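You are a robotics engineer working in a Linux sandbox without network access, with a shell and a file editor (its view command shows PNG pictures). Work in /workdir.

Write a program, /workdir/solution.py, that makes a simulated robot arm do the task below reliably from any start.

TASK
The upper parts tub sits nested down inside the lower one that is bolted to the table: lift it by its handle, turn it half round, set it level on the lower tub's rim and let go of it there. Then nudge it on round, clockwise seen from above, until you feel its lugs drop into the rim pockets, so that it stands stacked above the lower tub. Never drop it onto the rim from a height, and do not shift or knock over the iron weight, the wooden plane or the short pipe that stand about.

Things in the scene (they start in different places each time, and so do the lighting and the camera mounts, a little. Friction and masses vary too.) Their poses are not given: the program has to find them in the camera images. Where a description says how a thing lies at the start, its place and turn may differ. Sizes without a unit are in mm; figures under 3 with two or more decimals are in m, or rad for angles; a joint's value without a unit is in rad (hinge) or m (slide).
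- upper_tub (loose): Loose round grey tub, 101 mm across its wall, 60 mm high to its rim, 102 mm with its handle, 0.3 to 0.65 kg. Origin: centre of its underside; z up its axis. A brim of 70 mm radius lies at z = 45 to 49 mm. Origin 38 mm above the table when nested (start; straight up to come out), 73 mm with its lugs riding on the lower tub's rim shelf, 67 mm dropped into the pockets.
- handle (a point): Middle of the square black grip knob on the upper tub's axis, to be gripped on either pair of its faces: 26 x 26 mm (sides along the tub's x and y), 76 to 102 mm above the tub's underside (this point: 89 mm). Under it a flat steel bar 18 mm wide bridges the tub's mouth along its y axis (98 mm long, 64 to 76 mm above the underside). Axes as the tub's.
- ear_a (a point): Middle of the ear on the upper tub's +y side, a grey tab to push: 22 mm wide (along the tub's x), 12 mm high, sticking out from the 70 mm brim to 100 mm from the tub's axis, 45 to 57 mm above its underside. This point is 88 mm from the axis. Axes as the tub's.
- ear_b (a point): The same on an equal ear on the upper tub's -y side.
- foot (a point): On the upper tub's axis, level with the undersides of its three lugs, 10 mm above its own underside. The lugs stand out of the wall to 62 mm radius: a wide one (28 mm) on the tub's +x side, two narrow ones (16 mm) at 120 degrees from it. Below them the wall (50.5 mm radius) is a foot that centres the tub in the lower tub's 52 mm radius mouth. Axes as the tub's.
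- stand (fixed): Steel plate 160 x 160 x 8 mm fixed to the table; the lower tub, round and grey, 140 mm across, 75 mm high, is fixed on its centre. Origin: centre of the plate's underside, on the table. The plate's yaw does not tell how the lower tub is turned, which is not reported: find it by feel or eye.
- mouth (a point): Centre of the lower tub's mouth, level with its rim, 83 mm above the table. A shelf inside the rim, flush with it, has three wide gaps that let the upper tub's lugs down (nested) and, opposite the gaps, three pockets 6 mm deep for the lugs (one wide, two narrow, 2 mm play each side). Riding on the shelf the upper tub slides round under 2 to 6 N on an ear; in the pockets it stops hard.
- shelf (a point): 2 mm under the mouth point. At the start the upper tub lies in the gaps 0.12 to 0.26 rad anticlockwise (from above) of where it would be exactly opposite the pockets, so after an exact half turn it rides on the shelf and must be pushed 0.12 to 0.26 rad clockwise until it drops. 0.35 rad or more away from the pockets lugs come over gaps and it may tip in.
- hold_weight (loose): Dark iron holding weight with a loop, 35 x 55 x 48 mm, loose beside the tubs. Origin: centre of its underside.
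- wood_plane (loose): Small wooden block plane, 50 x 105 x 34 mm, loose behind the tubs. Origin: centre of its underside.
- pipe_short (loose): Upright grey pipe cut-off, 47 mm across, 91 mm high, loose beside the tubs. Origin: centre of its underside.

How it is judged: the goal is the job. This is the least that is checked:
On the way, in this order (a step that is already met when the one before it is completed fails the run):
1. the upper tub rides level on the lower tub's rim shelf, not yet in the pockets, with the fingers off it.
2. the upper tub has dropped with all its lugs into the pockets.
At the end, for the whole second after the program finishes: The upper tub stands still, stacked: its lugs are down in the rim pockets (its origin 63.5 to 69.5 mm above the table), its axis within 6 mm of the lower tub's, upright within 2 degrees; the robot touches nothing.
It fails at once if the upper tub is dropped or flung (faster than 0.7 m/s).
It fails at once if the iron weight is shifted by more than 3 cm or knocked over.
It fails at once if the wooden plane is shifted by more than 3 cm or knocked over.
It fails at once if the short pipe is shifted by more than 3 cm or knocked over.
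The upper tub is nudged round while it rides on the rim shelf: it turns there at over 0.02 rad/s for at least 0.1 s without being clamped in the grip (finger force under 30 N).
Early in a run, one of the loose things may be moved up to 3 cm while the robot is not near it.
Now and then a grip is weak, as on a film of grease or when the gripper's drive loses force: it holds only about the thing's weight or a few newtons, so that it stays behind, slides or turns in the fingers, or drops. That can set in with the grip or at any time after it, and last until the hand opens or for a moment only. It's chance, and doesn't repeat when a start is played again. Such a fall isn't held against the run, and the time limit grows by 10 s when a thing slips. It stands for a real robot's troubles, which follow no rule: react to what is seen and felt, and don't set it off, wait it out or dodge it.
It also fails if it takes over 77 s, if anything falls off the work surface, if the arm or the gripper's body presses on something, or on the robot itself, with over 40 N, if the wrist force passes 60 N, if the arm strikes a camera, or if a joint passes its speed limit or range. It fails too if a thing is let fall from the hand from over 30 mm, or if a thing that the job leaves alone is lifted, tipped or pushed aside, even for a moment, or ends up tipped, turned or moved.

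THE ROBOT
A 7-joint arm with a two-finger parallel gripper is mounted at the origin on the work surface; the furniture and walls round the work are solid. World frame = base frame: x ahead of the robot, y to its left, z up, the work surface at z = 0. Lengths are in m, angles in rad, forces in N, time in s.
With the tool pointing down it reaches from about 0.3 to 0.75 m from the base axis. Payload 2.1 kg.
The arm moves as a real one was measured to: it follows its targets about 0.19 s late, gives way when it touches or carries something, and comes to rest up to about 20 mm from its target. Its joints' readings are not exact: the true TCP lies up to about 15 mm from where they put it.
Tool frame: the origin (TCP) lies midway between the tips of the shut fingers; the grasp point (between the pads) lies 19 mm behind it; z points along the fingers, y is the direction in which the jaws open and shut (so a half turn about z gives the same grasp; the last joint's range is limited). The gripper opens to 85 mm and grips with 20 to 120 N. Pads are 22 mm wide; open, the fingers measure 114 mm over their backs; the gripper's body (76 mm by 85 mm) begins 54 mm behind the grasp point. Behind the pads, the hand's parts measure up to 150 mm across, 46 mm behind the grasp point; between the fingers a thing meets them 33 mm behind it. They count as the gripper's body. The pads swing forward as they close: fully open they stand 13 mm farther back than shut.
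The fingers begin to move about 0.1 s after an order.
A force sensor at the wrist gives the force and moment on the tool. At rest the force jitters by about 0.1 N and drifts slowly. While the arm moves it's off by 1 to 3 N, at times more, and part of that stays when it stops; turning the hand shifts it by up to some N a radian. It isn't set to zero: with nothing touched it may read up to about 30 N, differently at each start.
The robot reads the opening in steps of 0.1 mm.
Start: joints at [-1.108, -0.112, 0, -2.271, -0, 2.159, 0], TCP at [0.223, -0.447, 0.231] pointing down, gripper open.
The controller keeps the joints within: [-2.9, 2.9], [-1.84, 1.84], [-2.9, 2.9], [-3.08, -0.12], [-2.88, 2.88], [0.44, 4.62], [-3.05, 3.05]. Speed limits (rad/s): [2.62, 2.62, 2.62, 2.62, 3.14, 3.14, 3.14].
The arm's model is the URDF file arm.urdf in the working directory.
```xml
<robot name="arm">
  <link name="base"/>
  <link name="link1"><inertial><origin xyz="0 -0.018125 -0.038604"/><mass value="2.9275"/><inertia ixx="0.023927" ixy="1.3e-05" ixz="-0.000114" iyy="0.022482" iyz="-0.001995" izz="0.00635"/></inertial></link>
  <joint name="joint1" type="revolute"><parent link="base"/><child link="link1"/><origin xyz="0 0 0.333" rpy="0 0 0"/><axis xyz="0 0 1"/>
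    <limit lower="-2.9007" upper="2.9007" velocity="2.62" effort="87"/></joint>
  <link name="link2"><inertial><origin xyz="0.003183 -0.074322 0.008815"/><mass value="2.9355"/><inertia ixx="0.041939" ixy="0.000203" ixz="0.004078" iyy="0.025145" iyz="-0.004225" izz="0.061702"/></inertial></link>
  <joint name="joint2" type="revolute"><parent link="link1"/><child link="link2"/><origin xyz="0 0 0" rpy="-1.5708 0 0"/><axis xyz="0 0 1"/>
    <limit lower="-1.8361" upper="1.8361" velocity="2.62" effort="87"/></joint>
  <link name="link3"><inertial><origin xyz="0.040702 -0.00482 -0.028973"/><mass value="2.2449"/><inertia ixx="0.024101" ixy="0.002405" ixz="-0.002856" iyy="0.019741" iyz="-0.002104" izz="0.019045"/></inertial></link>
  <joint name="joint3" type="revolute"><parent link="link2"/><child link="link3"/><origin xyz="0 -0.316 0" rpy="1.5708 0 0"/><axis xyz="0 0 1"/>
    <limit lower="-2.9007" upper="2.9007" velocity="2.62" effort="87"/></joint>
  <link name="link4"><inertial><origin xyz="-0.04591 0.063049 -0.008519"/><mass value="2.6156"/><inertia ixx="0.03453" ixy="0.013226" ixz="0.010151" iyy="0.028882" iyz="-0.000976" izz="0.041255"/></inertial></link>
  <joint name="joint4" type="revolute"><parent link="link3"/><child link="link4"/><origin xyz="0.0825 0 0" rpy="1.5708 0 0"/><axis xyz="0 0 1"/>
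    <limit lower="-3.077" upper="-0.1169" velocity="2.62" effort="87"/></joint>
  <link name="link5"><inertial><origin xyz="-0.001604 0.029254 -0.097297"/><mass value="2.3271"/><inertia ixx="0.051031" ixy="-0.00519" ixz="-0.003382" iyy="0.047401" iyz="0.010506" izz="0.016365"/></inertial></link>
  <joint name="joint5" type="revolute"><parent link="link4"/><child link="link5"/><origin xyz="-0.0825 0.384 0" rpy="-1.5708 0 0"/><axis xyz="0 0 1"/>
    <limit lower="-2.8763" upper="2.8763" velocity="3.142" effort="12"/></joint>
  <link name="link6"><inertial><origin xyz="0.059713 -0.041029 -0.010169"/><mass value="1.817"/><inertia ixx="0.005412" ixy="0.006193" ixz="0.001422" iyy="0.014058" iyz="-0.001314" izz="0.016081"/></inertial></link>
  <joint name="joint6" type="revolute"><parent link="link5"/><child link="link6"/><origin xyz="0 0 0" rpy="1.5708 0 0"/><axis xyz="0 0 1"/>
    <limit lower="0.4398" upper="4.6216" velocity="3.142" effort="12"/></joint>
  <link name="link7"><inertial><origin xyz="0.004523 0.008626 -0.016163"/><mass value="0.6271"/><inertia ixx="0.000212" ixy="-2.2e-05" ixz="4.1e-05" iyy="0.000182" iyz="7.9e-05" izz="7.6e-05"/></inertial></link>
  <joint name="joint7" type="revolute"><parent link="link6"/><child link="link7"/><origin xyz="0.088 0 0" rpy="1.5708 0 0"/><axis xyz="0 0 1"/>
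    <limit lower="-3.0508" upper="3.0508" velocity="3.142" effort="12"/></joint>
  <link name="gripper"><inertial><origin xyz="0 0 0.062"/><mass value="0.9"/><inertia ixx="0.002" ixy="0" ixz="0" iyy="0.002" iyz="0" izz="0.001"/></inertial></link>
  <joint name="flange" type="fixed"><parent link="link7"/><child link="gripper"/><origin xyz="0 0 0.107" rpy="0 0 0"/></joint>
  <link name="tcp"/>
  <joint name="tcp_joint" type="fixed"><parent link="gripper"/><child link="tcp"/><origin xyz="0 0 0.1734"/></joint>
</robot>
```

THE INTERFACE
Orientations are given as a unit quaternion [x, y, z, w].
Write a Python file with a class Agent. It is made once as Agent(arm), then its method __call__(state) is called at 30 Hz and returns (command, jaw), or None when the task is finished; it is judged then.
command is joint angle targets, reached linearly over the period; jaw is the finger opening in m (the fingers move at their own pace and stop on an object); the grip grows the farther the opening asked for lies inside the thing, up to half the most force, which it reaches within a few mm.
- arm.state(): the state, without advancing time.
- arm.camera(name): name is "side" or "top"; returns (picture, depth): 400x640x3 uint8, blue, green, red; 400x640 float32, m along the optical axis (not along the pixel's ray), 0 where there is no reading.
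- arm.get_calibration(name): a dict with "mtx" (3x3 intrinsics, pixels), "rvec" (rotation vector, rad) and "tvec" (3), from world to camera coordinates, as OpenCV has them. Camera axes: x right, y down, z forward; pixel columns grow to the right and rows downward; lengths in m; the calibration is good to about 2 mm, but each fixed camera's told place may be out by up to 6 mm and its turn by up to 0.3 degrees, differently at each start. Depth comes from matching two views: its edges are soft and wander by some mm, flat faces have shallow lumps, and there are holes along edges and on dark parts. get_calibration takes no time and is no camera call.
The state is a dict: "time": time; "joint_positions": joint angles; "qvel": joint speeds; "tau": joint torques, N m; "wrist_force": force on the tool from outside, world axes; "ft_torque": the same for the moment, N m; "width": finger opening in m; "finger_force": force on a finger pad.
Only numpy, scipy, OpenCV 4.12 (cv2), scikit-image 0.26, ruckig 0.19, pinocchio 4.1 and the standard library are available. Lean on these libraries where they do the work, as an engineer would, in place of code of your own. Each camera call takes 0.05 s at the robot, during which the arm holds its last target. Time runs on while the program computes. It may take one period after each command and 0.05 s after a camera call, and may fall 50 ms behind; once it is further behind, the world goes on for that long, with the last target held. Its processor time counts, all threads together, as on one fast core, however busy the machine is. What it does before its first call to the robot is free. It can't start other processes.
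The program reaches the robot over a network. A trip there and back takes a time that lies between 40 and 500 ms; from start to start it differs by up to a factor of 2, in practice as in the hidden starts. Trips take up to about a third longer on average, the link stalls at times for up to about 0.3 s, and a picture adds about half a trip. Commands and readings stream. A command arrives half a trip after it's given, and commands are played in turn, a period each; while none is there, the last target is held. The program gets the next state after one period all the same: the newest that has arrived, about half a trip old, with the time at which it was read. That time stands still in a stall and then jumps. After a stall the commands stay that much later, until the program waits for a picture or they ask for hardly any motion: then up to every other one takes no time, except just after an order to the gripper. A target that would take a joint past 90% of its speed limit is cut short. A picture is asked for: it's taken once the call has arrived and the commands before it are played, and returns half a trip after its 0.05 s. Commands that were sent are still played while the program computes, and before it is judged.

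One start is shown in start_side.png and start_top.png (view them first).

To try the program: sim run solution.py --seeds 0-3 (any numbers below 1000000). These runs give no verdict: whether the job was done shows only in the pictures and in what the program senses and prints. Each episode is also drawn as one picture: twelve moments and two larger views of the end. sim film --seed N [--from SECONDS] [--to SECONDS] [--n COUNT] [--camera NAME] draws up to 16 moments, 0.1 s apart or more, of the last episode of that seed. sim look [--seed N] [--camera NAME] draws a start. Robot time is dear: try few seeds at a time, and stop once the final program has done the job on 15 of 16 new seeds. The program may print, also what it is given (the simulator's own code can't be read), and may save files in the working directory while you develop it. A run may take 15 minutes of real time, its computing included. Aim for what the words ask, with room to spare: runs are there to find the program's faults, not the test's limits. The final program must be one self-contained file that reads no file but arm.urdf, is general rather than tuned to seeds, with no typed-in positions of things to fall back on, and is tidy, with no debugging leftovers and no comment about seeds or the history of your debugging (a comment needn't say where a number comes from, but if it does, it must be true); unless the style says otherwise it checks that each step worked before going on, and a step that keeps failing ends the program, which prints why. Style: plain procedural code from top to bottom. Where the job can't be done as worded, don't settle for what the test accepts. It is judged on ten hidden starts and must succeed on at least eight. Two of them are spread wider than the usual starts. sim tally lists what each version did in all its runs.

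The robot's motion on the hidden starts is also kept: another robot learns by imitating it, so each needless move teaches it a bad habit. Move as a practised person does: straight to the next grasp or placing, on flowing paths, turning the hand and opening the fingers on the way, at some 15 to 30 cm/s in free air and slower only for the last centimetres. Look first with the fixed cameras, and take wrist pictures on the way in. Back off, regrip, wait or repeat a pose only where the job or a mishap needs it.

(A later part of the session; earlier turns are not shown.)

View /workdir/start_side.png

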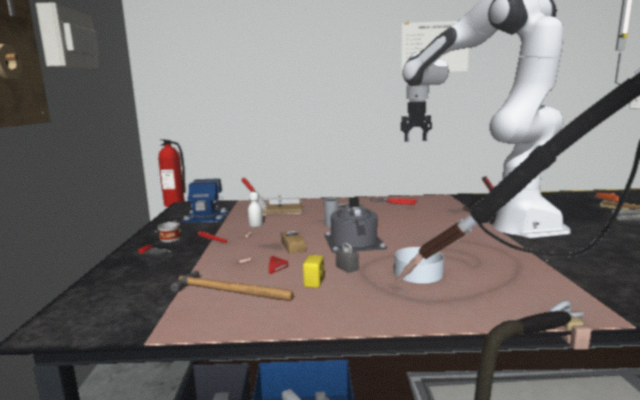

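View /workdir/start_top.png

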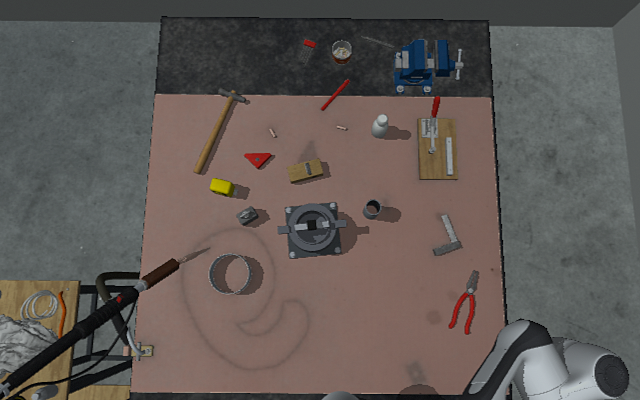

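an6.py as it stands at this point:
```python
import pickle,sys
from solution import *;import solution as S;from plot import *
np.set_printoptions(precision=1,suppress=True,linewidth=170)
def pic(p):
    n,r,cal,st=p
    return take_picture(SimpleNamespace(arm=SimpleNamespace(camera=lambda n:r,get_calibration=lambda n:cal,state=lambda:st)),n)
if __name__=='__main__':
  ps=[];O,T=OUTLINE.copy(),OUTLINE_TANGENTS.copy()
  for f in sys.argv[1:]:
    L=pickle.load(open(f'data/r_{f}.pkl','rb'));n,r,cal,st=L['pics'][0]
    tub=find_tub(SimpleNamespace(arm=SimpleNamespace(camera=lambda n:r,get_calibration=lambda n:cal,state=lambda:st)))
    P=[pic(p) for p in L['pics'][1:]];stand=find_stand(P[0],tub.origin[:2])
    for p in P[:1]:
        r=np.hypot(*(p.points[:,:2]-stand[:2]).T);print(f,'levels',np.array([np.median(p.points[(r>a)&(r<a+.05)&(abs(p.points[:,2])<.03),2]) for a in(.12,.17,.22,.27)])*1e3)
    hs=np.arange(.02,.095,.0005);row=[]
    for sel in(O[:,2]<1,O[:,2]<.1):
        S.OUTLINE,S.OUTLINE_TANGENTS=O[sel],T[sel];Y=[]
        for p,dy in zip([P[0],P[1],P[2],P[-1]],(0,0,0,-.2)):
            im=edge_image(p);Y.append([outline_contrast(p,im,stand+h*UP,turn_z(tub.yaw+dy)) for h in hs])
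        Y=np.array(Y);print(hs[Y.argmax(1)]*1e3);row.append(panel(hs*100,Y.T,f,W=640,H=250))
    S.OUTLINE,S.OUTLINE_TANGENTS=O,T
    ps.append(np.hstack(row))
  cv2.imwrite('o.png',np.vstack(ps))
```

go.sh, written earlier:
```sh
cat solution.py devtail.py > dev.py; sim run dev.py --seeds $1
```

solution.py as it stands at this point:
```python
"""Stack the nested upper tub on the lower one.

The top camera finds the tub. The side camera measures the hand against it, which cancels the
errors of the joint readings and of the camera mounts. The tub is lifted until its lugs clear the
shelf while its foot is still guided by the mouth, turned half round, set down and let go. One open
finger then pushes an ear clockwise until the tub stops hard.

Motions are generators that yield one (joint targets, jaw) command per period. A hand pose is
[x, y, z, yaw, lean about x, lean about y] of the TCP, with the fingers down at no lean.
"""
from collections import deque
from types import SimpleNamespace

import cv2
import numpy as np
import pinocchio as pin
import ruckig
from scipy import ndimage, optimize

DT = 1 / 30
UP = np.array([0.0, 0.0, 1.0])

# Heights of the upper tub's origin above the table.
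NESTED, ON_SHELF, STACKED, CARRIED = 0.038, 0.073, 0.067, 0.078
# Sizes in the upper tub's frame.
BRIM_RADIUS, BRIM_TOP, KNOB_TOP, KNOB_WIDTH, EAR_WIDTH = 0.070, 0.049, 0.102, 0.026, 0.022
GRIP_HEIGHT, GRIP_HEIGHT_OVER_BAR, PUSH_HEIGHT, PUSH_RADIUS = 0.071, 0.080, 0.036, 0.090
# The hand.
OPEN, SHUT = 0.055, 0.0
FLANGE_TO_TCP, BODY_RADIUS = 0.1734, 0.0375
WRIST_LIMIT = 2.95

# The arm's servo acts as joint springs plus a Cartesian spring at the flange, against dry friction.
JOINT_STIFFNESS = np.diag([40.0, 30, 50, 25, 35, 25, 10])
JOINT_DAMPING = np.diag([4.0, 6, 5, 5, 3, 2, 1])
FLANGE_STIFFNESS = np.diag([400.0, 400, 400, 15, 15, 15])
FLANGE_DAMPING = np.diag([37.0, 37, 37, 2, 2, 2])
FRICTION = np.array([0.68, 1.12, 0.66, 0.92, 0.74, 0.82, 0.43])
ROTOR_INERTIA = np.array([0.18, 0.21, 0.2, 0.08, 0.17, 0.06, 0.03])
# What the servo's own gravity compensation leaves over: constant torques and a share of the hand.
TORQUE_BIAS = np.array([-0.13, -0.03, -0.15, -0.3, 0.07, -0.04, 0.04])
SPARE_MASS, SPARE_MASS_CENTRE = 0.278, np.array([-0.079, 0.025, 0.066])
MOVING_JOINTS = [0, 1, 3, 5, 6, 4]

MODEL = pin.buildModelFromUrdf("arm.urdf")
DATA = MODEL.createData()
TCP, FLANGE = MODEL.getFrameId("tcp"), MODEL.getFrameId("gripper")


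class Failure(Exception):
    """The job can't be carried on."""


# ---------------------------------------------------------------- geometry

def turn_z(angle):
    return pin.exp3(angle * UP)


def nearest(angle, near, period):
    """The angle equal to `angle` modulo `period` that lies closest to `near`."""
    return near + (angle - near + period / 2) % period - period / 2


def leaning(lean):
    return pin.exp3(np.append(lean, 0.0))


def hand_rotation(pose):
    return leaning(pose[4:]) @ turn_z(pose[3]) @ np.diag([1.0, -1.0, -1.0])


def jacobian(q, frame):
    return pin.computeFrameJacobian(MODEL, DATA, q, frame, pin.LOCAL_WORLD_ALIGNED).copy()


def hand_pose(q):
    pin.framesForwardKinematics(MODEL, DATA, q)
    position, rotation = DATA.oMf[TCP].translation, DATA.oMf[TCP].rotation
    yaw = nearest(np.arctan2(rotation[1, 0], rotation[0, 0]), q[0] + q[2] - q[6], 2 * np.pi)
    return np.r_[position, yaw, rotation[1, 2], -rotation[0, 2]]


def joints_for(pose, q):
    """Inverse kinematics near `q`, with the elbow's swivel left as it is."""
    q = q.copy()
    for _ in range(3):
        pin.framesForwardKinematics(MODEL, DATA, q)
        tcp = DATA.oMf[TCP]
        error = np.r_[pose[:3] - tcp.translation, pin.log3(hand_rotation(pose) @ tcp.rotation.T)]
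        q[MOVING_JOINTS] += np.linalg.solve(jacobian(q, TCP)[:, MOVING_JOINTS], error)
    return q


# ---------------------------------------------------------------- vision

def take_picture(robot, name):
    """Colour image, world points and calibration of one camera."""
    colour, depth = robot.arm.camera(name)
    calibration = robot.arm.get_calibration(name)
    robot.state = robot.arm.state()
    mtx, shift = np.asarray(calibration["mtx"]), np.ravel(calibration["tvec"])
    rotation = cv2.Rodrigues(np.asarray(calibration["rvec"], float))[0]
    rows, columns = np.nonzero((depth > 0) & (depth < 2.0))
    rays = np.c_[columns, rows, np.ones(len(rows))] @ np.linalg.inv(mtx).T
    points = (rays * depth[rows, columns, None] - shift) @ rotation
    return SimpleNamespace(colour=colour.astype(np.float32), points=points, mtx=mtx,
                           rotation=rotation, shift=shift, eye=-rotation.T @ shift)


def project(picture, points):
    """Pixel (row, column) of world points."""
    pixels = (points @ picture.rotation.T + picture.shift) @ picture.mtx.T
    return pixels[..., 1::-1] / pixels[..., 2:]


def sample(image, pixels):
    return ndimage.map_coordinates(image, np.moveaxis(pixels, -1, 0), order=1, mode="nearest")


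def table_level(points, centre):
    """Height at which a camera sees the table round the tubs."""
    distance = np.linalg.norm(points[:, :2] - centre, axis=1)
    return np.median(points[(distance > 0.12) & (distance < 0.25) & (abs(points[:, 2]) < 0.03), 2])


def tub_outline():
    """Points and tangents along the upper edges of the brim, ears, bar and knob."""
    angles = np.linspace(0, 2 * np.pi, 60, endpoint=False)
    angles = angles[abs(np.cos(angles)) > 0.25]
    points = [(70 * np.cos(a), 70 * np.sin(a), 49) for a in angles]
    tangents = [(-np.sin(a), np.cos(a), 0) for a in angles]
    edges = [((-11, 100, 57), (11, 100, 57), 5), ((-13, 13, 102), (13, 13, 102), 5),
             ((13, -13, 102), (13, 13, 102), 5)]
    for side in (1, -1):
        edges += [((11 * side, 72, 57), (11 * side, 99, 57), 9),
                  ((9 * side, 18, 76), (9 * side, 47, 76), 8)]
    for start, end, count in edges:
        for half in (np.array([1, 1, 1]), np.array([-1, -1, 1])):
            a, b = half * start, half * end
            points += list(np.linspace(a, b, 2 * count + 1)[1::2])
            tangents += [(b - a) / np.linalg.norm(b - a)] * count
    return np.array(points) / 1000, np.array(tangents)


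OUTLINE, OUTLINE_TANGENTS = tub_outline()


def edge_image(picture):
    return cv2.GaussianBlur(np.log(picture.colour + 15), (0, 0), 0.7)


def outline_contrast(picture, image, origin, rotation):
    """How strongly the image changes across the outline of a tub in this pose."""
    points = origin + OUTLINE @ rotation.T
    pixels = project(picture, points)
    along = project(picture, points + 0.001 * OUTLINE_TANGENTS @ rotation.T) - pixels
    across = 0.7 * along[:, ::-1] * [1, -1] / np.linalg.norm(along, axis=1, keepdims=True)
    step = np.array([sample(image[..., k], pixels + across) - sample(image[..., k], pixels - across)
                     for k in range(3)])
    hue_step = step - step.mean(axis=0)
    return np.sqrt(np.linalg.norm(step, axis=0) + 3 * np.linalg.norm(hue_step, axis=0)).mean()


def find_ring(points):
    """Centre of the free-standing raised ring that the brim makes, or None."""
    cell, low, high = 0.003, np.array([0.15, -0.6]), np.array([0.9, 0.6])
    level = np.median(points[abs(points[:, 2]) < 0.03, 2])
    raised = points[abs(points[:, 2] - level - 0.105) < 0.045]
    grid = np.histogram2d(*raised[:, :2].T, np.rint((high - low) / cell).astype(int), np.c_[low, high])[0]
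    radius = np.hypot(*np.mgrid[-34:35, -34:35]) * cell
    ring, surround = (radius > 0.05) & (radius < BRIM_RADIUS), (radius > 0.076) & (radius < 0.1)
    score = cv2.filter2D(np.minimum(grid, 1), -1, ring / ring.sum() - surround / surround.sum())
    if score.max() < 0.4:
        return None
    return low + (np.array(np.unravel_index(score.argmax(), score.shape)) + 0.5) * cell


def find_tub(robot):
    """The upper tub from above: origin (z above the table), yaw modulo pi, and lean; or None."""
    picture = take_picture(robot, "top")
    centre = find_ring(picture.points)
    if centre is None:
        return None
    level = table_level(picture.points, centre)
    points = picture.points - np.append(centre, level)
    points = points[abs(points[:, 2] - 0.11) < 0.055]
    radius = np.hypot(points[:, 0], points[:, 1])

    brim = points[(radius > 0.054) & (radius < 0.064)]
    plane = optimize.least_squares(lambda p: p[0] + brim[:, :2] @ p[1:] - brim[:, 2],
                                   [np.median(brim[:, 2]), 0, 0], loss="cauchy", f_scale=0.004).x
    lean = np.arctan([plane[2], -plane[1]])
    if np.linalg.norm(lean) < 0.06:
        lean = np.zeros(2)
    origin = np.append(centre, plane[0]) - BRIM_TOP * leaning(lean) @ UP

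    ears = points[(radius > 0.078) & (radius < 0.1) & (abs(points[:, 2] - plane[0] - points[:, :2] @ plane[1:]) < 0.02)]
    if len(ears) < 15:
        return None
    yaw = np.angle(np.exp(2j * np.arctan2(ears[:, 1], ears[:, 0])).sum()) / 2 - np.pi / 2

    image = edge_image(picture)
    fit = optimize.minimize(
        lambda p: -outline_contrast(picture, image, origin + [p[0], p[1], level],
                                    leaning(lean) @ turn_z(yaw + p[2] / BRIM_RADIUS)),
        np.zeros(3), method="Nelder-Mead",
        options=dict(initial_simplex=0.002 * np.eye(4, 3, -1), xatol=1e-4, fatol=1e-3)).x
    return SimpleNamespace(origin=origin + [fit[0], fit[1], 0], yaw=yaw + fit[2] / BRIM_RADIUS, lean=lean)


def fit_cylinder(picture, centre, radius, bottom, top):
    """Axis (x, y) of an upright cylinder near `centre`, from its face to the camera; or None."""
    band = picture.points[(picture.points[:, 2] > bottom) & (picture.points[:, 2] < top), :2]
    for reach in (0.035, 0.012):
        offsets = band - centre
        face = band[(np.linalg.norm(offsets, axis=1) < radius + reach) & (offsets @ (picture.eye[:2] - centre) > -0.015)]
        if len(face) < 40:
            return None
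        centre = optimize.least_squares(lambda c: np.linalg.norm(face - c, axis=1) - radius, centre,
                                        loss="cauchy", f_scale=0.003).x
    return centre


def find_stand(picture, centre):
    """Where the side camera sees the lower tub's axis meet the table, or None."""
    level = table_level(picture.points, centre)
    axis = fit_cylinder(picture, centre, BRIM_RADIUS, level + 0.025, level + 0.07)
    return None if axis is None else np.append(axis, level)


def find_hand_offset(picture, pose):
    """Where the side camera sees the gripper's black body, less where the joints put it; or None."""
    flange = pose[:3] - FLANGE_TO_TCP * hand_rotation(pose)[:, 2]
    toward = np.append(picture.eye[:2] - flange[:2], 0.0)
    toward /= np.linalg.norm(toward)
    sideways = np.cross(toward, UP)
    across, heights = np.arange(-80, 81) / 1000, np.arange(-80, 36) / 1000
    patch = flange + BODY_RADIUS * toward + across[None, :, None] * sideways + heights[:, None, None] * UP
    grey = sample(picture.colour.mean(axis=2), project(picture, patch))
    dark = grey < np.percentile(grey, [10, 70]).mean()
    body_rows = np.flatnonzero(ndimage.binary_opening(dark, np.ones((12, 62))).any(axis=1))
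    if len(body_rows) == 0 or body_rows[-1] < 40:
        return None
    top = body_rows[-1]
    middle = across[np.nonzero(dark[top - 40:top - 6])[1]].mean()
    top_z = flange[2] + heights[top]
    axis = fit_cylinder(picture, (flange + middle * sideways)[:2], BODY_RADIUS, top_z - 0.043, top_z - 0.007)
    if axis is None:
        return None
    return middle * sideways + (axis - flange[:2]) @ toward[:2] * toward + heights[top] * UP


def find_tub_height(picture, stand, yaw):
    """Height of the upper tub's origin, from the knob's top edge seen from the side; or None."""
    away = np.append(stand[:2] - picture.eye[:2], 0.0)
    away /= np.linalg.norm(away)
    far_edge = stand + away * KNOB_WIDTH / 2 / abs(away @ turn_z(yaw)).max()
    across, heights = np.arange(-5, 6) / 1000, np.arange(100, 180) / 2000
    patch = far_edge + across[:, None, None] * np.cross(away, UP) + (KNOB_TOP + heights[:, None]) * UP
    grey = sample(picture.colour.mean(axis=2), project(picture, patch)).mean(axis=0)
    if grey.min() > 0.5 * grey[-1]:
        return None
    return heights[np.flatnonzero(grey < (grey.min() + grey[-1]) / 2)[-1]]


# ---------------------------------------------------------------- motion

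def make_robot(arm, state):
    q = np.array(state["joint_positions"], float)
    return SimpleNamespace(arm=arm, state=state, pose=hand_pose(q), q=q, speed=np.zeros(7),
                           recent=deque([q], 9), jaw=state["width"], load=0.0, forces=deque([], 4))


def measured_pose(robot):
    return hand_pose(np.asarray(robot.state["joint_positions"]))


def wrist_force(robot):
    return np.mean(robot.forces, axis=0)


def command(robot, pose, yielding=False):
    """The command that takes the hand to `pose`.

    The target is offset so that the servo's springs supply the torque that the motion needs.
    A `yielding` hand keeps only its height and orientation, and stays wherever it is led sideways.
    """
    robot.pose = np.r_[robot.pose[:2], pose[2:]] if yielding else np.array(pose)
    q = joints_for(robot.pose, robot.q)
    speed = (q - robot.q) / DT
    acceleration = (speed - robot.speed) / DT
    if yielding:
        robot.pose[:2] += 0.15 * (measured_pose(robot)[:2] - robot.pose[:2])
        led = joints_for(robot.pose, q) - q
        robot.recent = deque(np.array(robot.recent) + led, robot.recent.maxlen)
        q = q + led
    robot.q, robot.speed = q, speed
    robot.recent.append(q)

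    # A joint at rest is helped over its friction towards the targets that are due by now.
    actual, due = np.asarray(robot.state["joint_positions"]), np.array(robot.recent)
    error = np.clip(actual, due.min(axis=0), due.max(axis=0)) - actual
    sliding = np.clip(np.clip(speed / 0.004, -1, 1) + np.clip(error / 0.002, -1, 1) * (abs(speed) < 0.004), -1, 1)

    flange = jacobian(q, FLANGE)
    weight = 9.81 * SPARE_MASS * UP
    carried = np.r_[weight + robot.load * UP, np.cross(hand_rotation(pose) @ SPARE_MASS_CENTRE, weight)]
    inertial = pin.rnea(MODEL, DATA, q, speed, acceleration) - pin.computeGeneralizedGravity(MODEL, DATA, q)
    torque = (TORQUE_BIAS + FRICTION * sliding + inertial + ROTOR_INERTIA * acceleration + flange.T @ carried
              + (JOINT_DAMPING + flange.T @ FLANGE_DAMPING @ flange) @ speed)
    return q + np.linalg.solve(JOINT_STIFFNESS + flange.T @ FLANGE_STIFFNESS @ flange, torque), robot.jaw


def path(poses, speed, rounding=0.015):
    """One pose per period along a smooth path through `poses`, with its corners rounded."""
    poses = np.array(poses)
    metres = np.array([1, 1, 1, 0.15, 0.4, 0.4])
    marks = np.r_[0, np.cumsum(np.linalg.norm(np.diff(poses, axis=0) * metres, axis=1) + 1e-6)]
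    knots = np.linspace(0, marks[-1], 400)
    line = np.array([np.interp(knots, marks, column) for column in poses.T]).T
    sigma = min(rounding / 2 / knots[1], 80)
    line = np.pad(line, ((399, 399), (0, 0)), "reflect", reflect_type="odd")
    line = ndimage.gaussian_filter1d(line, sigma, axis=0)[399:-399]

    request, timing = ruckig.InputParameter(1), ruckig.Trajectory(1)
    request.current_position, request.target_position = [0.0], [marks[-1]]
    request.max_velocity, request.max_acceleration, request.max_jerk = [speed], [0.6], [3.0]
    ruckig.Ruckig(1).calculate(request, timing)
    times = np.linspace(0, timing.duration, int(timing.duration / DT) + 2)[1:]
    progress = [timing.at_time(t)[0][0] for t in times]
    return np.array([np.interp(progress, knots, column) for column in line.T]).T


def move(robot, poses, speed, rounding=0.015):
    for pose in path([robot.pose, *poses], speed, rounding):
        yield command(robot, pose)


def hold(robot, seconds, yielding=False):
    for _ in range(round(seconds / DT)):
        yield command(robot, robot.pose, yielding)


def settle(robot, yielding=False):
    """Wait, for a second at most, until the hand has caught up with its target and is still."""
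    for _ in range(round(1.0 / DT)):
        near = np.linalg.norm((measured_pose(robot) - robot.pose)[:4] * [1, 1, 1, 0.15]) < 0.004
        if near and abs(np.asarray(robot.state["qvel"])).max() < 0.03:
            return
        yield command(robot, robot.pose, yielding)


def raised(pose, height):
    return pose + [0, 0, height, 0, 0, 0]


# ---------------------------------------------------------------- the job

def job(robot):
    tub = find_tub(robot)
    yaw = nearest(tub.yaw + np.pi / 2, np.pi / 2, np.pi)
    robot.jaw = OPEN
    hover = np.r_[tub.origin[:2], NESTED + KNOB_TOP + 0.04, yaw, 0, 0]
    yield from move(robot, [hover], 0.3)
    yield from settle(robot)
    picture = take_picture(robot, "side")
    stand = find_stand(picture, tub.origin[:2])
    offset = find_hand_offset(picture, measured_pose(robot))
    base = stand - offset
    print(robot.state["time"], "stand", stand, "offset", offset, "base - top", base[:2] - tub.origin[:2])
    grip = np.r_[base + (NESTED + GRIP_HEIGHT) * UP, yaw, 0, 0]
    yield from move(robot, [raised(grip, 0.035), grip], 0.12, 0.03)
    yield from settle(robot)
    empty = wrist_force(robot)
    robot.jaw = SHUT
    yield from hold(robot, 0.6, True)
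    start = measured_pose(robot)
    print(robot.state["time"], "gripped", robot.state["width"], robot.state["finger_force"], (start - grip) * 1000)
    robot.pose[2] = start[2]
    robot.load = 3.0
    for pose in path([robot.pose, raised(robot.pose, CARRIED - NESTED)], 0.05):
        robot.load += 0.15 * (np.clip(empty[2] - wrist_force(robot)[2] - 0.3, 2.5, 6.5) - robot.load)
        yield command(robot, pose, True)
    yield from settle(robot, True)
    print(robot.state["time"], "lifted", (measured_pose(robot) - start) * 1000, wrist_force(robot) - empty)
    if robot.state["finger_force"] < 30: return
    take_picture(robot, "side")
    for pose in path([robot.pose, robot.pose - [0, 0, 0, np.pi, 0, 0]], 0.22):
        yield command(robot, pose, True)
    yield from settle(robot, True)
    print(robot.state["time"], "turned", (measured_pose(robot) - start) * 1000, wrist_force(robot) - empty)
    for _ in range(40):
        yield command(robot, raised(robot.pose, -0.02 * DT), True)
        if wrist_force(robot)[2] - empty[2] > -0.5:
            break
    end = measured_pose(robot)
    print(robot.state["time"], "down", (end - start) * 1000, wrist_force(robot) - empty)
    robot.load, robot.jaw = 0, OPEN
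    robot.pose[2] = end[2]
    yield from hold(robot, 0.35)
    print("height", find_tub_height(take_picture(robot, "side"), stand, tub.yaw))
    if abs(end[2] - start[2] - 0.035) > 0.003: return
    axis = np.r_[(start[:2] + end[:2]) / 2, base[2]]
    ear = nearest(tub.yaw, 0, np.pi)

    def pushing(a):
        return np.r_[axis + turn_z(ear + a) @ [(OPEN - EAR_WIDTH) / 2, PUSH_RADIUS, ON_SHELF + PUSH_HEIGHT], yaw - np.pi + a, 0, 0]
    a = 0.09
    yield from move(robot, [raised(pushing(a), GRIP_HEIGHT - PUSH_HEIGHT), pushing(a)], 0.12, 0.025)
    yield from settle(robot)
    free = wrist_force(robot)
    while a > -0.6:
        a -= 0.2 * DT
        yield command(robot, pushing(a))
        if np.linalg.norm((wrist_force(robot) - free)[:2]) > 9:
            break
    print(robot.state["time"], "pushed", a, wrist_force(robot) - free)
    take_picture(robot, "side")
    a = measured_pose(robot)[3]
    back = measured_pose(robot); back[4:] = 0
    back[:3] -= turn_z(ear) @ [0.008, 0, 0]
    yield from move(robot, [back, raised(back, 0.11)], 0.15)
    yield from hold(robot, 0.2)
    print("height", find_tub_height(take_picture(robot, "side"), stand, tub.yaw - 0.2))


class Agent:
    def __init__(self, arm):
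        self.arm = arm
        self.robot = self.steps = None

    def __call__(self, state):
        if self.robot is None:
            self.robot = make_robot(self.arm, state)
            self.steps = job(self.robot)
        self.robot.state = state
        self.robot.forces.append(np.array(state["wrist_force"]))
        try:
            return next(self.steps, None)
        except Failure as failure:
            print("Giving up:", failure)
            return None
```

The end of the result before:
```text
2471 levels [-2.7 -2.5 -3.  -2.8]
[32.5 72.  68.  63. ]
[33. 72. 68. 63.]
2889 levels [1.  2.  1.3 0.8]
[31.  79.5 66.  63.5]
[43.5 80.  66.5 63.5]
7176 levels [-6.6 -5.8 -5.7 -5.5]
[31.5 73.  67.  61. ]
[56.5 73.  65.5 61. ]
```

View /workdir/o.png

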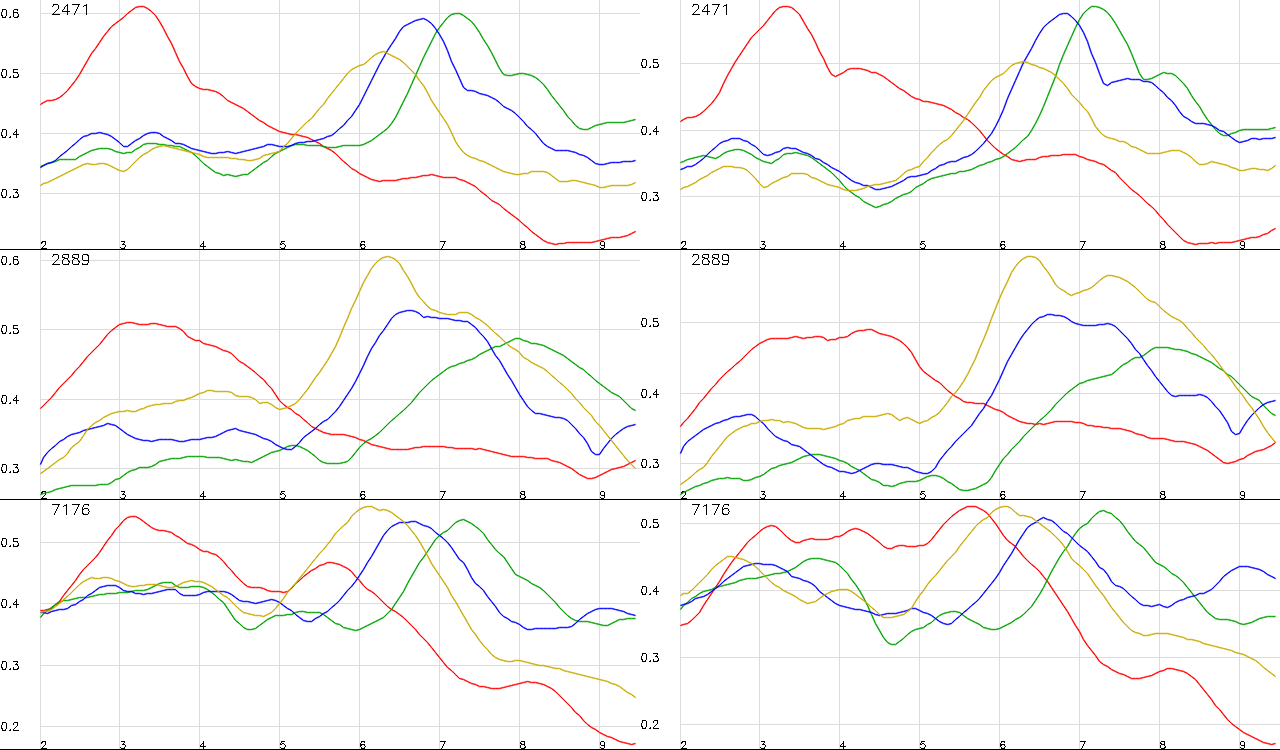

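```bash
cd /workdir; cat > an7.py <<'E'
from an6 import *
import glob
def one(p,st,c,name):
    pose=hand_pose(st['joint_positions']);off=find_hand_offset(p,pose);R=hand_rotation(pose)
    tw=np.append(p.eye[:2]-pose[:2],0);tw/=np.linalg.norm(tw);sd=np.cross(tw,UP);ac=np.arange(-85,86)/1000;out=[]
    for a,b in((.135,.165),(.105,.12),(.06,.09),(.04,.055),(.015,.035)):
        X=pose[:3]+off+ac[None,:,None]*sd-np.arange(a,b,.001)[:,None,None]*R[:,2]
        g=sample(p.colour.mean(2),project(p,X));d=g<.75*np.percentile(g,80)
        out.append(np.mean([(ac[r][0]+ac[r][-1])/2 for r in d if r.any()]))
    ys=[]
    stand=find_stand(p,c);fl=pose[:3]+off-FLANGE_TO_TCP*R[:,2]
    for ctr,rad,z0,z1,w in((fl,.0375,-.043,-.007,.02),(stand,.07,.025,.065,.04)):
        d=p.points-ctr;m=(d[:,2]>z0)&(d[:,2]<z1)&(abs(d@sd)<w)&(abs(d@tw-rad)<.02)
        ys.append(np.median(d[m]@tw-np.sqrt(rad**2-(d[m]@sd)**2)))
    print(name,np.array(out)*1e3,np.array(ys)*1e3,pose[4:]*1e3)
for f in sys.argv[1:]:
    L=pickle.load(open(f'data/r_{f}.pkl','rb'))
    for k in(1,-1):
      if k==1: c=hand_pose(L['pics'][1][3]['joint_positions'])[:2]
      one(pic(L['pics'][k]),L['pics'][k][3],c,f)
for f in sorted(glob.glob('data/e_*')):
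    L=pickle.load(open(f,'rb'))
    for p in L['pics'][1:]: one(pic(('side',p['side'],L['cal']['side'],p['st'])),p['st'],L['tub'][0],f)
E
python3 an7.py 2471 2889 7176
```

```text
2471 [ 0.  -2.4 -1.8 -1.8 -3.5] [0.1 0.2] [ 0.1 -1. ]
2471 [-0.5 -0.2 -3.3 -5.6 -4.1] [0.1 0.2] [-0.2 -0.6]
2889 [ 0.4 -5.9 -0.7  1.1 -1.1] [0.3 0.7] [ 0.1 -1. ]
2889 [ 0.1 -2.8 -1.9 -2.2 -4. ] [-0.   0.7] [ 0.1 -0.7]
7176 [ 0.5  2.  -1.6 -3.  -1.1] [0.5 0.3] [-0. -1.]
7176 [ 0.2  3.1 -3.1 -6.1 -3.4] [-0.1  0.1] [-0.5 -0.6]
data/e_0.5286.pkl [ 0.6 -0.6 -1.4 -2.1 -1.5] [-0.   0.2] [ 0.8 13.4]
data/e_0.5286.pkl [ 0.8 -5.2  0.7  3.7 -1.1] [-0.1  0.1] [ 0.7 11.7]
data/e_0.5286.pkl [ 0.8  0.1 -1.7 -3.5 -2.5] [-0. -0.] [ 0.7 11.7]
data/e_0.5286.pkl [ 1.1  0.2  0.3  0.8 -0.9] [-0.8  0.2] [ 0.7 24.1]
data/e_0.5498.pkl [ 0.  -3.3 -1.2 -1.4 -2.6] [0.2 0. ] [0.7 3.8]
data/e_0.5498.pkl [ 0.1 -2.8 -0.4  0.1 -3.6] [ 0.1 -0. ] [0.8 2.4]
data/e_0.5498.pkl [-0.  -2.7 -1.2 -1.8 -3.4] [0.5 0.1] [0.8 2.4]
data/e_0.5498.pkl [ 0.8 -0.8  1.3  0.1 -2.2] [0.1 0.2] [-1.9 24.3]
data/e_0.5581.pkl [-0.5 -7.1 -1.9  0.3 -3.5] [-0.   0.7] [1.2 0. ]
data/e_0.5581.pkl [-0.   1.6 -3.5 -6.2 -4.1] [-0.   0.4] [ 1.3 -0.9]
data/e_0.5581.pkl [ 0.3 -5.8 -1.4  0.7 -3.3] [-0.1  0.7] [ 1.3 -0.9]
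data/e_0.5581.pkl [ 0.5 -1.   0.6 -0.1 -1.4] [0.1 0.3] [-1.7 26. ]
```

```bash
cd /workdir; python3 - <<'E'
s=open('solution.py').read()
s=s.replace('''WRIST_LIMIT = 2.95
''','''WRIST_LIMIT = 2.95
# The side camera's depth puts the table this much too high against what its colour image shows.
SIDE_LEVEL_BIAS = 0.0055
# The pockets lie about this far clockwise of the exact half turn.
POCKETS_AHEAD = 0.19
MAX_TRIES = 5
''')
s=s.replace("level = table_level(picture.points, centre)\n    axis = fit_cylinder(picture, centre, BRIM_RADIUS, level + 0.025, level + 0.07)","level = table_level(picture.points, centre) - SIDE_LEVEL_BIAS\n    axis = fit_cylinder(picture, centre, BRIM_RADIUS, level + 0.03, level + 0.075)")
s=s.replace("np.arange(100, 180) / 2000","np.arange(110, 190) / 2000")
s=s.replace('''def find_tub_height(''','''def find_rough_tub_height(picture, stand, yaw):
    """Height of the upper tub's origin from its whole outline, which the fingers don't hide."""
    image = edge_image(picture)
    return max(np.arange(0.03, 0.09, 0.002),
               key=lambda height: outline_contrast(picture, image, stand + height * UP, turn_z(yaw)))


def find_tub_height(''')
s=s.replace('''    robot.pose = np.r_[robot.pose[:2], pose[2:]] if yielding else np.array(pose)
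''','''    robot.pose = np.array(pose)
''')
a=s.index('def move(');b=s.index('def hold(')
s=s[:a]+'''def move(robot, poses, speed, rounding=0.015, yielding=False, trouble=None):
    """Go through `poses`; stop short, and return False, as soon as `trouble()` is true."""
    start = robot.pose
    for step in np.diff([start, *path([start, *poses], speed, rounding)], axis=0):
        if trouble and trouble():
            return False
        yield command(robot, robot.pose + step, yielding)
    return True


'''+s[b:]
s=s.replace("forces=deque([], 4))","\n                           forces=deque([], 4), twists=deque([], 4))").replace("load=0.0, \n","load=0.0,\n")
s=s.replace('''        self.robot.forces.append(np.array(state["wrist_force"]))
''','''        self.robot.forces.append(np.array(state["wrist_force"]))
        self.robot.twists.append(state["ft_torque"][2])
''')
s=s.replace('''def raised(pose, height):
    return pose + [0, 0, height, 0, 0, 0]
''','''def raised(pose, height):
    return pose + [0, 0, height, 0, 0, 0]


def turned(pose, angle):
    return pose + [0, 0, 0, angle, 0, 0]


def come_down(robot, poses, speed):
    """Go through `poses` and settle; return False if the fingers land on something."""
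    free = wrist_force(robot)[2]

    def landed():
        return wrist_force(robot)[2] - free > 6.0

    if not (yield from move(robot, poses, speed, 0.028, trouble=landed)):
        return False
    yield from settle(robot)
    return not landed() and measured_pose(robot)[2] - robot.pose[2] < 0.005
''')
a=s.index('# ---------------------------------------------------------------- the job');b=s.index('class Agent')
s=s[:a]+'''# ---------------------------------------------------------------- the steps of the job

def look_from_above(robot):
    for _ in range(3):
        tub = find_tub(robot)
        if tub is not None:
            return tub
    raise Failure("the top camera doesn't show the upper tub on the stand")


def choose_grip(robot, tub, goal_yaw):
    """Hand yaw from which the wrist can turn the tub to `goal_yaw`; across the bar if possible."""
    bearing = np.arctan2(tub.origin[1], tub.origin[0])
    for over_bar, face in ((False, np.pi / 2), (True, 0.0)):
        yaws = nearest(tub.yaw + face, bearing, np.pi) + np.pi * np.array([-1, 0, 1])
        wrist = np.maximum(abs(yaws - bearing), abs(yaws + goal_yaw - tub.yaw - bearing))
        if wrist.min() < WRIST_LIMIT:
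            return SimpleNamespace(yaw=yaws[wrist.argmin()], over_bar=over_bar)
    raise Failure("the wrist can't turn the tub that far")


def survey(robot, tub, goal_yaw):
    """Bring the open hand over the knob and measure from the side where the stand lies for the arm."""
    robot.jaw = OPEN
    yaw = choose_grip(robot, tub, goal_yaw).yaw
    yield from move(robot, [np.r_[tub.origin[:2], NESTED + KNOB_TOP + 0.04, yaw, 0, 0]], 0.3)
    yield from settle(robot)
    for _ in range(3):
        picture = take_picture(robot, "side")
        seen = find_stand(picture, tub.origin[:2])
        offset = find_hand_offset(picture, measured_pose(robot))
        if seen is not None and offset is not None and np.linalg.norm((seen - offset)[:2] - tub.origin[:2]) < 0.04:
            return SimpleNamespace(for_top=np.append(tub.origin[:2], 0.0), for_side=seen, for_arm=seen - offset)
    raise Failure("the side camera doesn't show the hand above the tubs")


def grip_is_sound(robot):
    return abs(robot.state["width"] - KNOB_WIDTH) < 0.003 and robot.state["finger_force"] > 30


def grip_knob(robot, stand, tub, grip):
    """Come down along the tub's axis and close on the knob; say whether the fingers found it."""
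    axis = leaning(tub.lean) @ UP
    height = GRIP_HEIGHT_OVER_BAR if grip.over_bar else GRIP_HEIGHT
    origin = tub.origin - stand.for_top + stand.for_arm
    above, at_knob = (np.r_[origin + h * axis, grip.yaw, tub.lean] for h in (KNOB_TOP + 0.008, height))
    route = [above, at_knob] if robot.pose[2] > above[2] else [at_knob]
    if np.linalg.norm((robot.pose - above)[:2]) > 0.05:
        yield from move(robot, [raised(above, 0.025)], 0.3)
    if not (yield from come_down(robot, route, 0.12)):
        return False
    grip.unloaded = wrist_force(robot)[2]
    robot.jaw = SHUT
    for _ in range(round(1.2 / DT)):
        yield command(robot, robot.pose, yielding=True)
        if robot.state["finger_force"] > 40:
            break
    yield from hold(robot, 0.15, yielding=True)
    robot.pose[2] = measured_pose(robot)[2]
    grip.height = height
    grip.table = robot.pose[2] - height * axis[2] - tub.origin[2]
    return abs(robot.state["width"] - KNOB_WIDTH) < 0.003


def lift(robot, stand, tub, grip, goal_yaw):
    """Raise the tub, level and centred, until its lugs clear the shelf; say whether it came along."""
    first = raised(robot.pose, 0.005)
    if tub.origin[2] < STACKED - 0.012:
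        gap = nearest(goal_yaw + np.pi - POCKETS_AHEAD, tub.yaw, 2 * np.pi / 3)
        first = turned(first, np.clip(tub.yaw, gap - 0.25, gap + 0.25) - tub.yaw)
    off_centre = (tub.origin - stand.for_top + grip.height * leaning(tub.lean) @ UP)[:2]
    top = np.r_[first[:2] - off_centre, max(grip.table + grip.height + CARRIED, first[2]), first[3], 0, 0]

    robot.load = 3.0
    for target in move(robot, [first, top], 0.05, yielding=True):
        weight = grip.unloaded - wrist_force(robot)[2]
        if not grip_is_sound(robot) or weight > 16:
            return False
        robot.load += 0.15 * (np.clip(weight - 0.3, 2.5, 6.5) - robot.load)
        yield target
    yield from settle(robot, yielding=True)
    height = find_rough_tub_height(take_picture(robot, "side"), stand.for_side, tub.yaw)
    return grip_is_sound(robot) and height > ON_SHELF - 0.004


def turn(robot, angle):
    """Turn the held tub while the mouth leads the hand; say whether it turned freely all the way."""
    free = np.mean(robot.twists)

    def trouble():
        return not grip_is_sound(robot) or abs(np.mean(robot.twists) - free) > 0.8

    if (yield from move(robot, [turned(robot.pose, angle)], 0.22, yielding=True, trouble=trouble)):
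        yield from settle(robot, yielding=True)
        return not trouble()
    robot.pose[3] = measured_pose(robot)[3]
    robot.q = joints_for(robot.pose, robot.q)
    yield from hold(robot, 0.4, yielding=True)
    return False


def set_down(robot, grip):
    """Lower the tub, if it is still in the fingers, until it is borne from below, and let go."""
    lowest = grip.table + grip.height + NESTED - 0.015
    while (robot.state["width"] > KNOB_WIDTH / 2 and robot.pose[2] > lowest
           and wrist_force(robot)[2] - grip.unloaded < 0.7):
        yield command(robot, raised(robot.pose, -0.022 * DT), yielding=True)
    robot.pose[2] = measured_pose(robot)[2]
    robot.q = joints_for(robot.pose, robot.q)
    robot.load, robot.jaw = 0.0, OPEN
    for _ in range(round(1.5 / DT)):
        yield command(robot, robot.pose)
        if robot.state["width"] > KNOB_WIDTH + 0.012:
            return
    raise Failure("the fingers don't open")


def rides_on_shelf(robot, stand, tub):
    """Check the tub's height from the side; a good reading also refines the table's level."""
    height = find_tub_height(take_picture(robot, "side"), stand.for_side, tub.yaw)
    if height is None or abs(height - ON_SHELF) > 0.0035:
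        return False
    stand.for_side[2] += height - ON_SHELF
    return True


def turn_onto_shelf(robot, stand, tub, goal_yaw):
    """Grip, lift, turn and set down; say whether the tub now rides on the shelf between the fingers."""
    grip = choose_grip(robot, tub, goal_yaw)
    for _ in range(2):
        if not (yield from grip_knob(robot, stand, tub, grip)):
            print("The fingers missed the knob.")
            robot.jaw = OPEN
            yield from hold(robot, 0.3)
            return False
        if (yield from lift(robot, stand, tub, grip, goal_yaw)):
            break
        print("The tub didn't come up with the hand.")
        yield from set_down(robot, grip)
        if tub.origin[2] > NESTED + 0.005:
            return False
    else:
        return False

    before = measured_pose(robot)
    freely = yield from turn(robot, grip.yaw + goal_yaw - tub.yaw - robot.pose[3])
    after = measured_pose(robot)
    tub.yaw += after[3] - grip.yaw
    yield from set_down(robot, grip)
    if not freely:
        print("The tub slipped or caught while it was turned.")
        return False
    stand.for_arm[:2] = (before[:2] + after[:2]) / 2
    return not grip.over_bar and rides_on_shelf(robot, stand, tub)


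def nudge(robot, stand, tub, goal_yaw):
    """Straddle an ear, push it clockwise with one finger and rise; say whether the tub is stacked."""
    bearing = np.arctan2(stand.for_arm[1], stand.for_arm[0])
    ear_start = nearest(tub.yaw, 0.0, np.pi)
    hand_start = nearest(tub.yaw + np.pi / 2, robot.pose[3], np.pi)

    def touching(angle):
        """The pose in which a pad lies against the ear once that has turned by `angle`."""
        tcp = turn_z(ear_start + angle) @ [(OPEN - EAR_WIDTH) / 2, PUSH_RADIUS, ON_SHELF + PUSH_HEIGHT]
        yaw = np.clip(hand_start + angle, bearing - WRIST_LIMIT, bearing + WRIST_LIMIT)
        return np.r_[stand.for_arm + tcp, yaw, 0, 0]

    def reached():
        x, y, _ = turn_z(-ear_start) @ (measured_pose(robot)[:3] - stand.for_arm)
        return np.arctan2((OPEN - EAR_WIDTH) / 2, PUSH_RADIUS) - np.arctan2(x, y)

    angle = 0.1
    over_ear = raised(touching(angle), GRIP_HEIGHT - PUSH_HEIGHT)
    if np.linalg.norm((robot.pose - over_ear)[:2]) > 0.12:
        yield from move(robot, [raised(over_ear, 0.06)], 0.3)
    if not (yield from come_down(robot, [over_ear, touching(angle)], 0.12)):
        print("A finger landed on the tub beside the ear.")
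        return False

    free, progress = wrist_force(robot), deque([angle] * 9, 9)
    last = goal_yaw - tub.yaw - 2 * POCKETS_AHEAD
    stopped = False
    while not stopped and progress[-1] > last and angle > last - 0.45:
        angle -= 0.22 * DT
        yield command(robot, touching(angle))
        progress.append(reached())
        force = np.linalg.norm((wrist_force(robot) - free)[:2])
        stopped = force > 14 or (force > 8 and progress[0] - progress[-1] < 0.015)

    tub.yaw += min(progress[-1], 0.0)
    clear = touching(progress[-1] + 0.11)
    yield from move(robot, [clear, raised(clear, 0.11)], 0.18)
    yield from settle(robot)
    height = find_tub_height(take_picture(robot, "side"), stand.for_side, tub.yaw)
    if stopped and height is not None and abs(height - STACKED) < 0.003:
        return True
    print("The tub didn't drop into the pockets.")
    return False


def look_again(robot, stand, tub):
    """After a mishap: swing out of the top camera's view and find how the tub lies now."""
    clear = np.r_[robot.pose[:2], max(robot.pose[2], stand.for_arm[2] + 0.22), robot.pose[3], 0, 0]
    aside = np.r_[turn_z(-0.42) @ np.append(stand.for_arm[:2], clear[2]), clear[3] - 0.42, 0, 0]
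    yield from move(robot, [clear, aside], 0.3, 0.03)
    yield from settle(robot)
    found = look_from_above(robot)
    found.yaw = nearest(found.yaw, tub.yaw, np.pi)
    if not found.lean.any():
        if found.origin[2] < NESTED + 0.008:
            found.origin[2] = NESTED
        else:
            found.origin[2] = find_tub_height(take_picture(robot, "side"), stand.for_side, found.yaw) or found.origin[2]
    return found


def job(robot):
    tub = look_from_above(robot)
    tub.origin[2], tub.lean = NESTED, np.zeros(2)
    goal_yaw = tub.yaw - np.pi
    stand = yield from survey(robot, tub, goal_yaw)

    riding = False
    for _ in range(MAX_TRIES):
        if not riding:
            riding = yield from turn_onto_shelf(robot, stand, tub, goal_yaw)
        if riding and (yield from nudge(robot, stand, tub, goal_yaw)):
            print("The tub is stacked.")
            return
        tub = yield from look_again(robot, stand, tub)
        riding = (not tub.lean.any() and abs(tub.origin[2] - ON_SHELF) < 0.0035
                  and -0.08 < tub.yaw - goal_yaw < 0.2)
    raise Failure(f"the tub isn't stacked after {MAX_TRIES} tries")


'''+s[b:]
open('solution.py','w').write(s)
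E
cat >> devtail.py <<'E'
import inspect as _in
_R=[None]
def _wrap(n):
    f=globals()[n]
    def rep(r):
        ro=_R[0];sh=r
        if isinstance(r,SimpleNamespace): sh={k:np.round(v,4).tolist() for k,v in vars(r).items()}
        print('%.2f'%ro.state['time'],n,sh,(measured_pose(ro)*1000).round(1).tolist() if _in.isgeneratorfunction(f) else '')
    def g(*a,**k):
        r=yield from f(*a,**k);rep(r);return r
    def h(*a,**k):
        if hasattr(a[0],'state'): _R[0]=a[0]
        r=f(*a,**k);rep(r);return r
    globals()[n]=g if _in.isgeneratorfunction(f) else h
for _n in 'find_tub survey grip_knob lift turn set_down nudge find_tub_height find_rough_tub_height'.split(): _wrap(_n)
E
sh go.sh 3-8
```

```text
seed 3: ran (16.98 s, 0.05 s of it while the program computed)
  peaks (forces smoothed over 0.04 s; joint_speed as a share of its limit): {'wrist_N': 10.74, 'joint_speed': 0.47}
  printed:
    0.13 find_tub {'origin': [0.4588, 0.0006, 0.0364], 'yaw': -0.1338, 'lean': [0.0, 0.0]} 
    3.20 survey {'for_top': [0.4588, 0.0006, 0.0], 'for_side': [0.4617, 0.012, 0.004], 'for_arm': [0.466, 0.0015, 0.004]} [458.6, 0.2, 180.1, 1438.3, 0.0, 0.1]
    4.82 grip_knob True [465.0, 1.2, 113.1, 1437.4, 0.0, 1.4]
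    6.15 find_rough_tub_height 0.08200000000000005 
    6.15 lift True [464.3, 1.2, 153.3, 1437.4, 0.0, -0.2]
    8.97 turn True [466.1, -5.1, 152.3, -1709.3, 0.2, 2.3]
    9.68 set_down None [465.8, -4.8, 149.8, -1706.3, 0.1, 1.2]
    9.85 find_tub_height 0.0745 
    15.65 find_tub_height 0.066 
    15.65 nudge True [504.0, 80.3, 223.6, -1830.8, 0.1, -0.7]
    The tub is stacked.
    data/r_6694.pkl
seed 4: ran (17.45 s, 0.05 s of it while the program computed)
  peaks (forces smoothed over 0.04 s; joint_speed as a share of its limit): {'wrist_N': 9.41, 'joint_speed': 0.47}
  printed:
    0.11 find_tub {'origin': [0.5678, 0.0456, 0.0363], 'yaw': -0.3881, 'lean': [0.0, 0.0]} 
    3.31 survey {'for_top': [0.5678, 0.0456, 0.0], 'for_side': [0.5773, 0.044, -0.0071], 'for_arm': [0.5764, 0.0354, 0.0049]} [567.7, 45.4, 180.2, 1183.8, 0.1, -0.9]
    5.19 grip_knob True [578.9, 34.8, 115.0, 1180.8, -0.1, -9.0]
    6.72 find_rough_tub_height 0.07800000000000004 
    6.72 lift True [579.7, 34.7, 156.3, 1181.7, -0.6, -1.1]
    9.53 turn True [581.6, 35.0, 156.0, -1963.2, -0.3, -3.4]
    10.49 set_down None [582.1, 35.5, 151.5, -1959.9, -0.1, -3.7]
    10.62 find_tub_height 0.073 
    16.12 find_tub_height 0.067 
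    16.12 nudge True [638.6, 106.1, 224.0, -2073.8, 1.1, -0.1]
    The tub is stacked.
    data/r_4434.pkl
seed 5: ran (19.2 s)
  peaks (forces smoothed over 0.04 s; joint_speed as a share of its limit): {'wrist_N': 10.66, 'joint_speed': 0.47}
  printed:
    0.13 find_tub {'origin': [0.6109, 0.0488, 0.0368], 'yaw': -0.3864, 'lean': [0.0, 0.0]} 
    3.50 survey {'for_top': [0.6109, 0.0488, 0.0], 'for_side': [0.6146, 0.0466, -0.0055], 'for_arm': [0.6181, 0.0444, 0.0035]} [610.9, 48.6, 180.2, 1185.5, 0.1, -0.9]
    5.20 grip_knob True [619.4, 44.2, 112.8, 1182.6, -0.2, -3.7]
    5.37 lift False [619.6, 44.2, 113.0, 1182.9, -0.2, -4.3]
    The tub didn't come up with the hand.
    6.00 set_down None [621.0, 44.3, 116.0, 1183.7, -0.0, -6.5]
    7.03 grip_knob True [619.2, 43.5, 113.1, 1182.8, -0.4, -4.3]
    8.38 find_rough_tub_height 0.07800000000000004 
    8.38 lift True [619.8, 43.5, 153.0, 1183.5, -0.7, 0.5]
    11.21 turn True [620.8, 36.2, 152.5, -1959.7, -0.8, 2.4]
    12.07 set_down None [620.2, 36.3, 149.8, -1958.7, -0.6, 1.3]
    12.25 find_tub_height 0.0745 
    17.86 find_tub_height 0.066 
    17.86 nudge True [675.4, 113.3, 222.4, -2030.5, 0.1, -0.2]
    The tub is stacked.
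    data/r_4844.pkl
seed 6: ran (16.87 s)
  peaks (forces smoothed over 0.04 s; joint_speed as a share of its limit): {'wrist_N': 11.09, 'joint_speed': 0.47}
  printed:
    0.11 find_tub {'origin': [0.6098, -0.0481, 0.0375], 'yaw': -0.1055, 'lean': [0.0, 0.0]} 
    3.28 survey {'for_top': [0.6098, -0.0481, 0.0], 'for_side': [0.6092, -0.0355, -0.0011], 'for_arm': [0.6159, -0.0516, 0.0059]} [609.7, -48.4, 180.2, 1466.8, -0.1, -0.9]
    4.82 grip_knob True [615.2, -51.4, 114.7, 1464.1, 0.1, 1.7]
    6.09 find_rough_tub_height 0.07800000000000004 
    6.09 lift True [615.1, -51.4, 153.2, 1464.1, 0.1, 1.1]
    8.89 turn True [616.1, -63.8, 152.6, -1677.7, -0.7, 6.2]
    9.39 set_down None [616.2, -63.8, 151.9, -1677.5, -0.9, 3.7]
    9.53 find_tub_height 0.0745 
    15.54 find_tub_height 0.0655 
    15.54 nudge True [655.7, 24.5, 225.0, -1839.8, 0.8, -0.2]
    The tub is stacked.
    data/r_8135.pkl
seed 7: ran (17.78 s, 0.07 s of it while the program computed)
  peaks (forces smoothed over 0.04 s; joint_speed as a share of its limit): {'wrist_N': 12.57, 'joint_speed': 0.47}
  printed:
    0.12 find_tub {'origin': [0.4687, 0.0237, 0.0365], 'yaw': -0.0163, 'lean': [0.0, 0.0]} 
    3.45 survey {'for_top': [0.4687, 0.0237, 0.0], 'for_side': [0.4706, 0.0266, -0.002], 'for_arm': [0.4718, 0.0185, 0.004]} [468.6, 23.4, 180.1, 1555.8, 0.0, 0.1]
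    5.02 grip_knob True [472.9, 19.0, 113.4, 1553.4, 0.1, -2.8]
    6.29 find_rough_tub_height 0.08000000000000004 
    6.29 lift True [472.8, 18.9, 153.3, 1553.4, 0.0, -0.3]
    9.09 turn True [475.4, 14.6, 153.1, -1589.4, 0.1, -0.0]
    9.76 set_down None [475.2, 14.4, 150.3, -1588.3, 0.0, -0.5]
    9.91 find_tub_height 0.075 
    16.45 find_tub_height 0.066 
    16.45 nudge True [500.1, 104.5, 223.7, -1681.4, 0.1, -0.7]
    The tub is stacked.
    data/r_5616.pkl
seed 8: ran (17.06 s, 0.06 s of it while the program computed)
  peaks (forces smoothed over 0.04 s; joint_speed as a share of its limit): {'wrist_N': 9.15, 'joint_speed': 0.47}
  printed:
    0.13 find_tub {'origin': [0.5161, 0.1477, 0.0357], 'yaw': -3.1071, 'lean': [0.0, 0.0]} 
    3.67 survey {'for_top': [0.5161, 0.1477, 0.0], 'for_side': [0.5148, 0.1395, 0.0007], 'for_arm': [0.522, 0.1441, 0.0007]} [516.1, 147.7, 180.1, 1606.7, 0.3, -1.0]
    5.33 grip_knob True [523.7, 144.9, 110.3, 1603.9, 1.2, -4.5]
    6.62 find_rough_tub_height 0.08000000000000004 
    6.62 lift True [524.0, 144.9, 149.5, 1603.9, -0.2, 0.7]
    9.46 turn True [526.6, 142.3, 149.9, -1540.2, 0.2, -1.2]
    10.09 set_down None [526.7, 142.6, 147.0, -1537.7, 0.2, -1.0]
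    10.26 find_tub_height 0.074 
    15.72 find_tub_height 0.067 
    15.72 nudge True [546.6, 232.4, 220.0, -1623.9, 0.2, -0.3]
    The tub is stacked.
    data/r_7710.pkl
seed 3 drawn, picture: /workdir/pics/film_21_3.png
seed 4 drawn, picture: /workdir/pics/film_21_4.png
seed 5 drawn, picture: /workdir/pics/film_21_5.png
seed 6 drawn, picture: /workdir/pics/film_21_6.png
seed 7 drawn, picture: /workdir/pics/film_21_7.png
seed 8 drawn, picture: /workdir/pics/film_21_8.png
6 run
```

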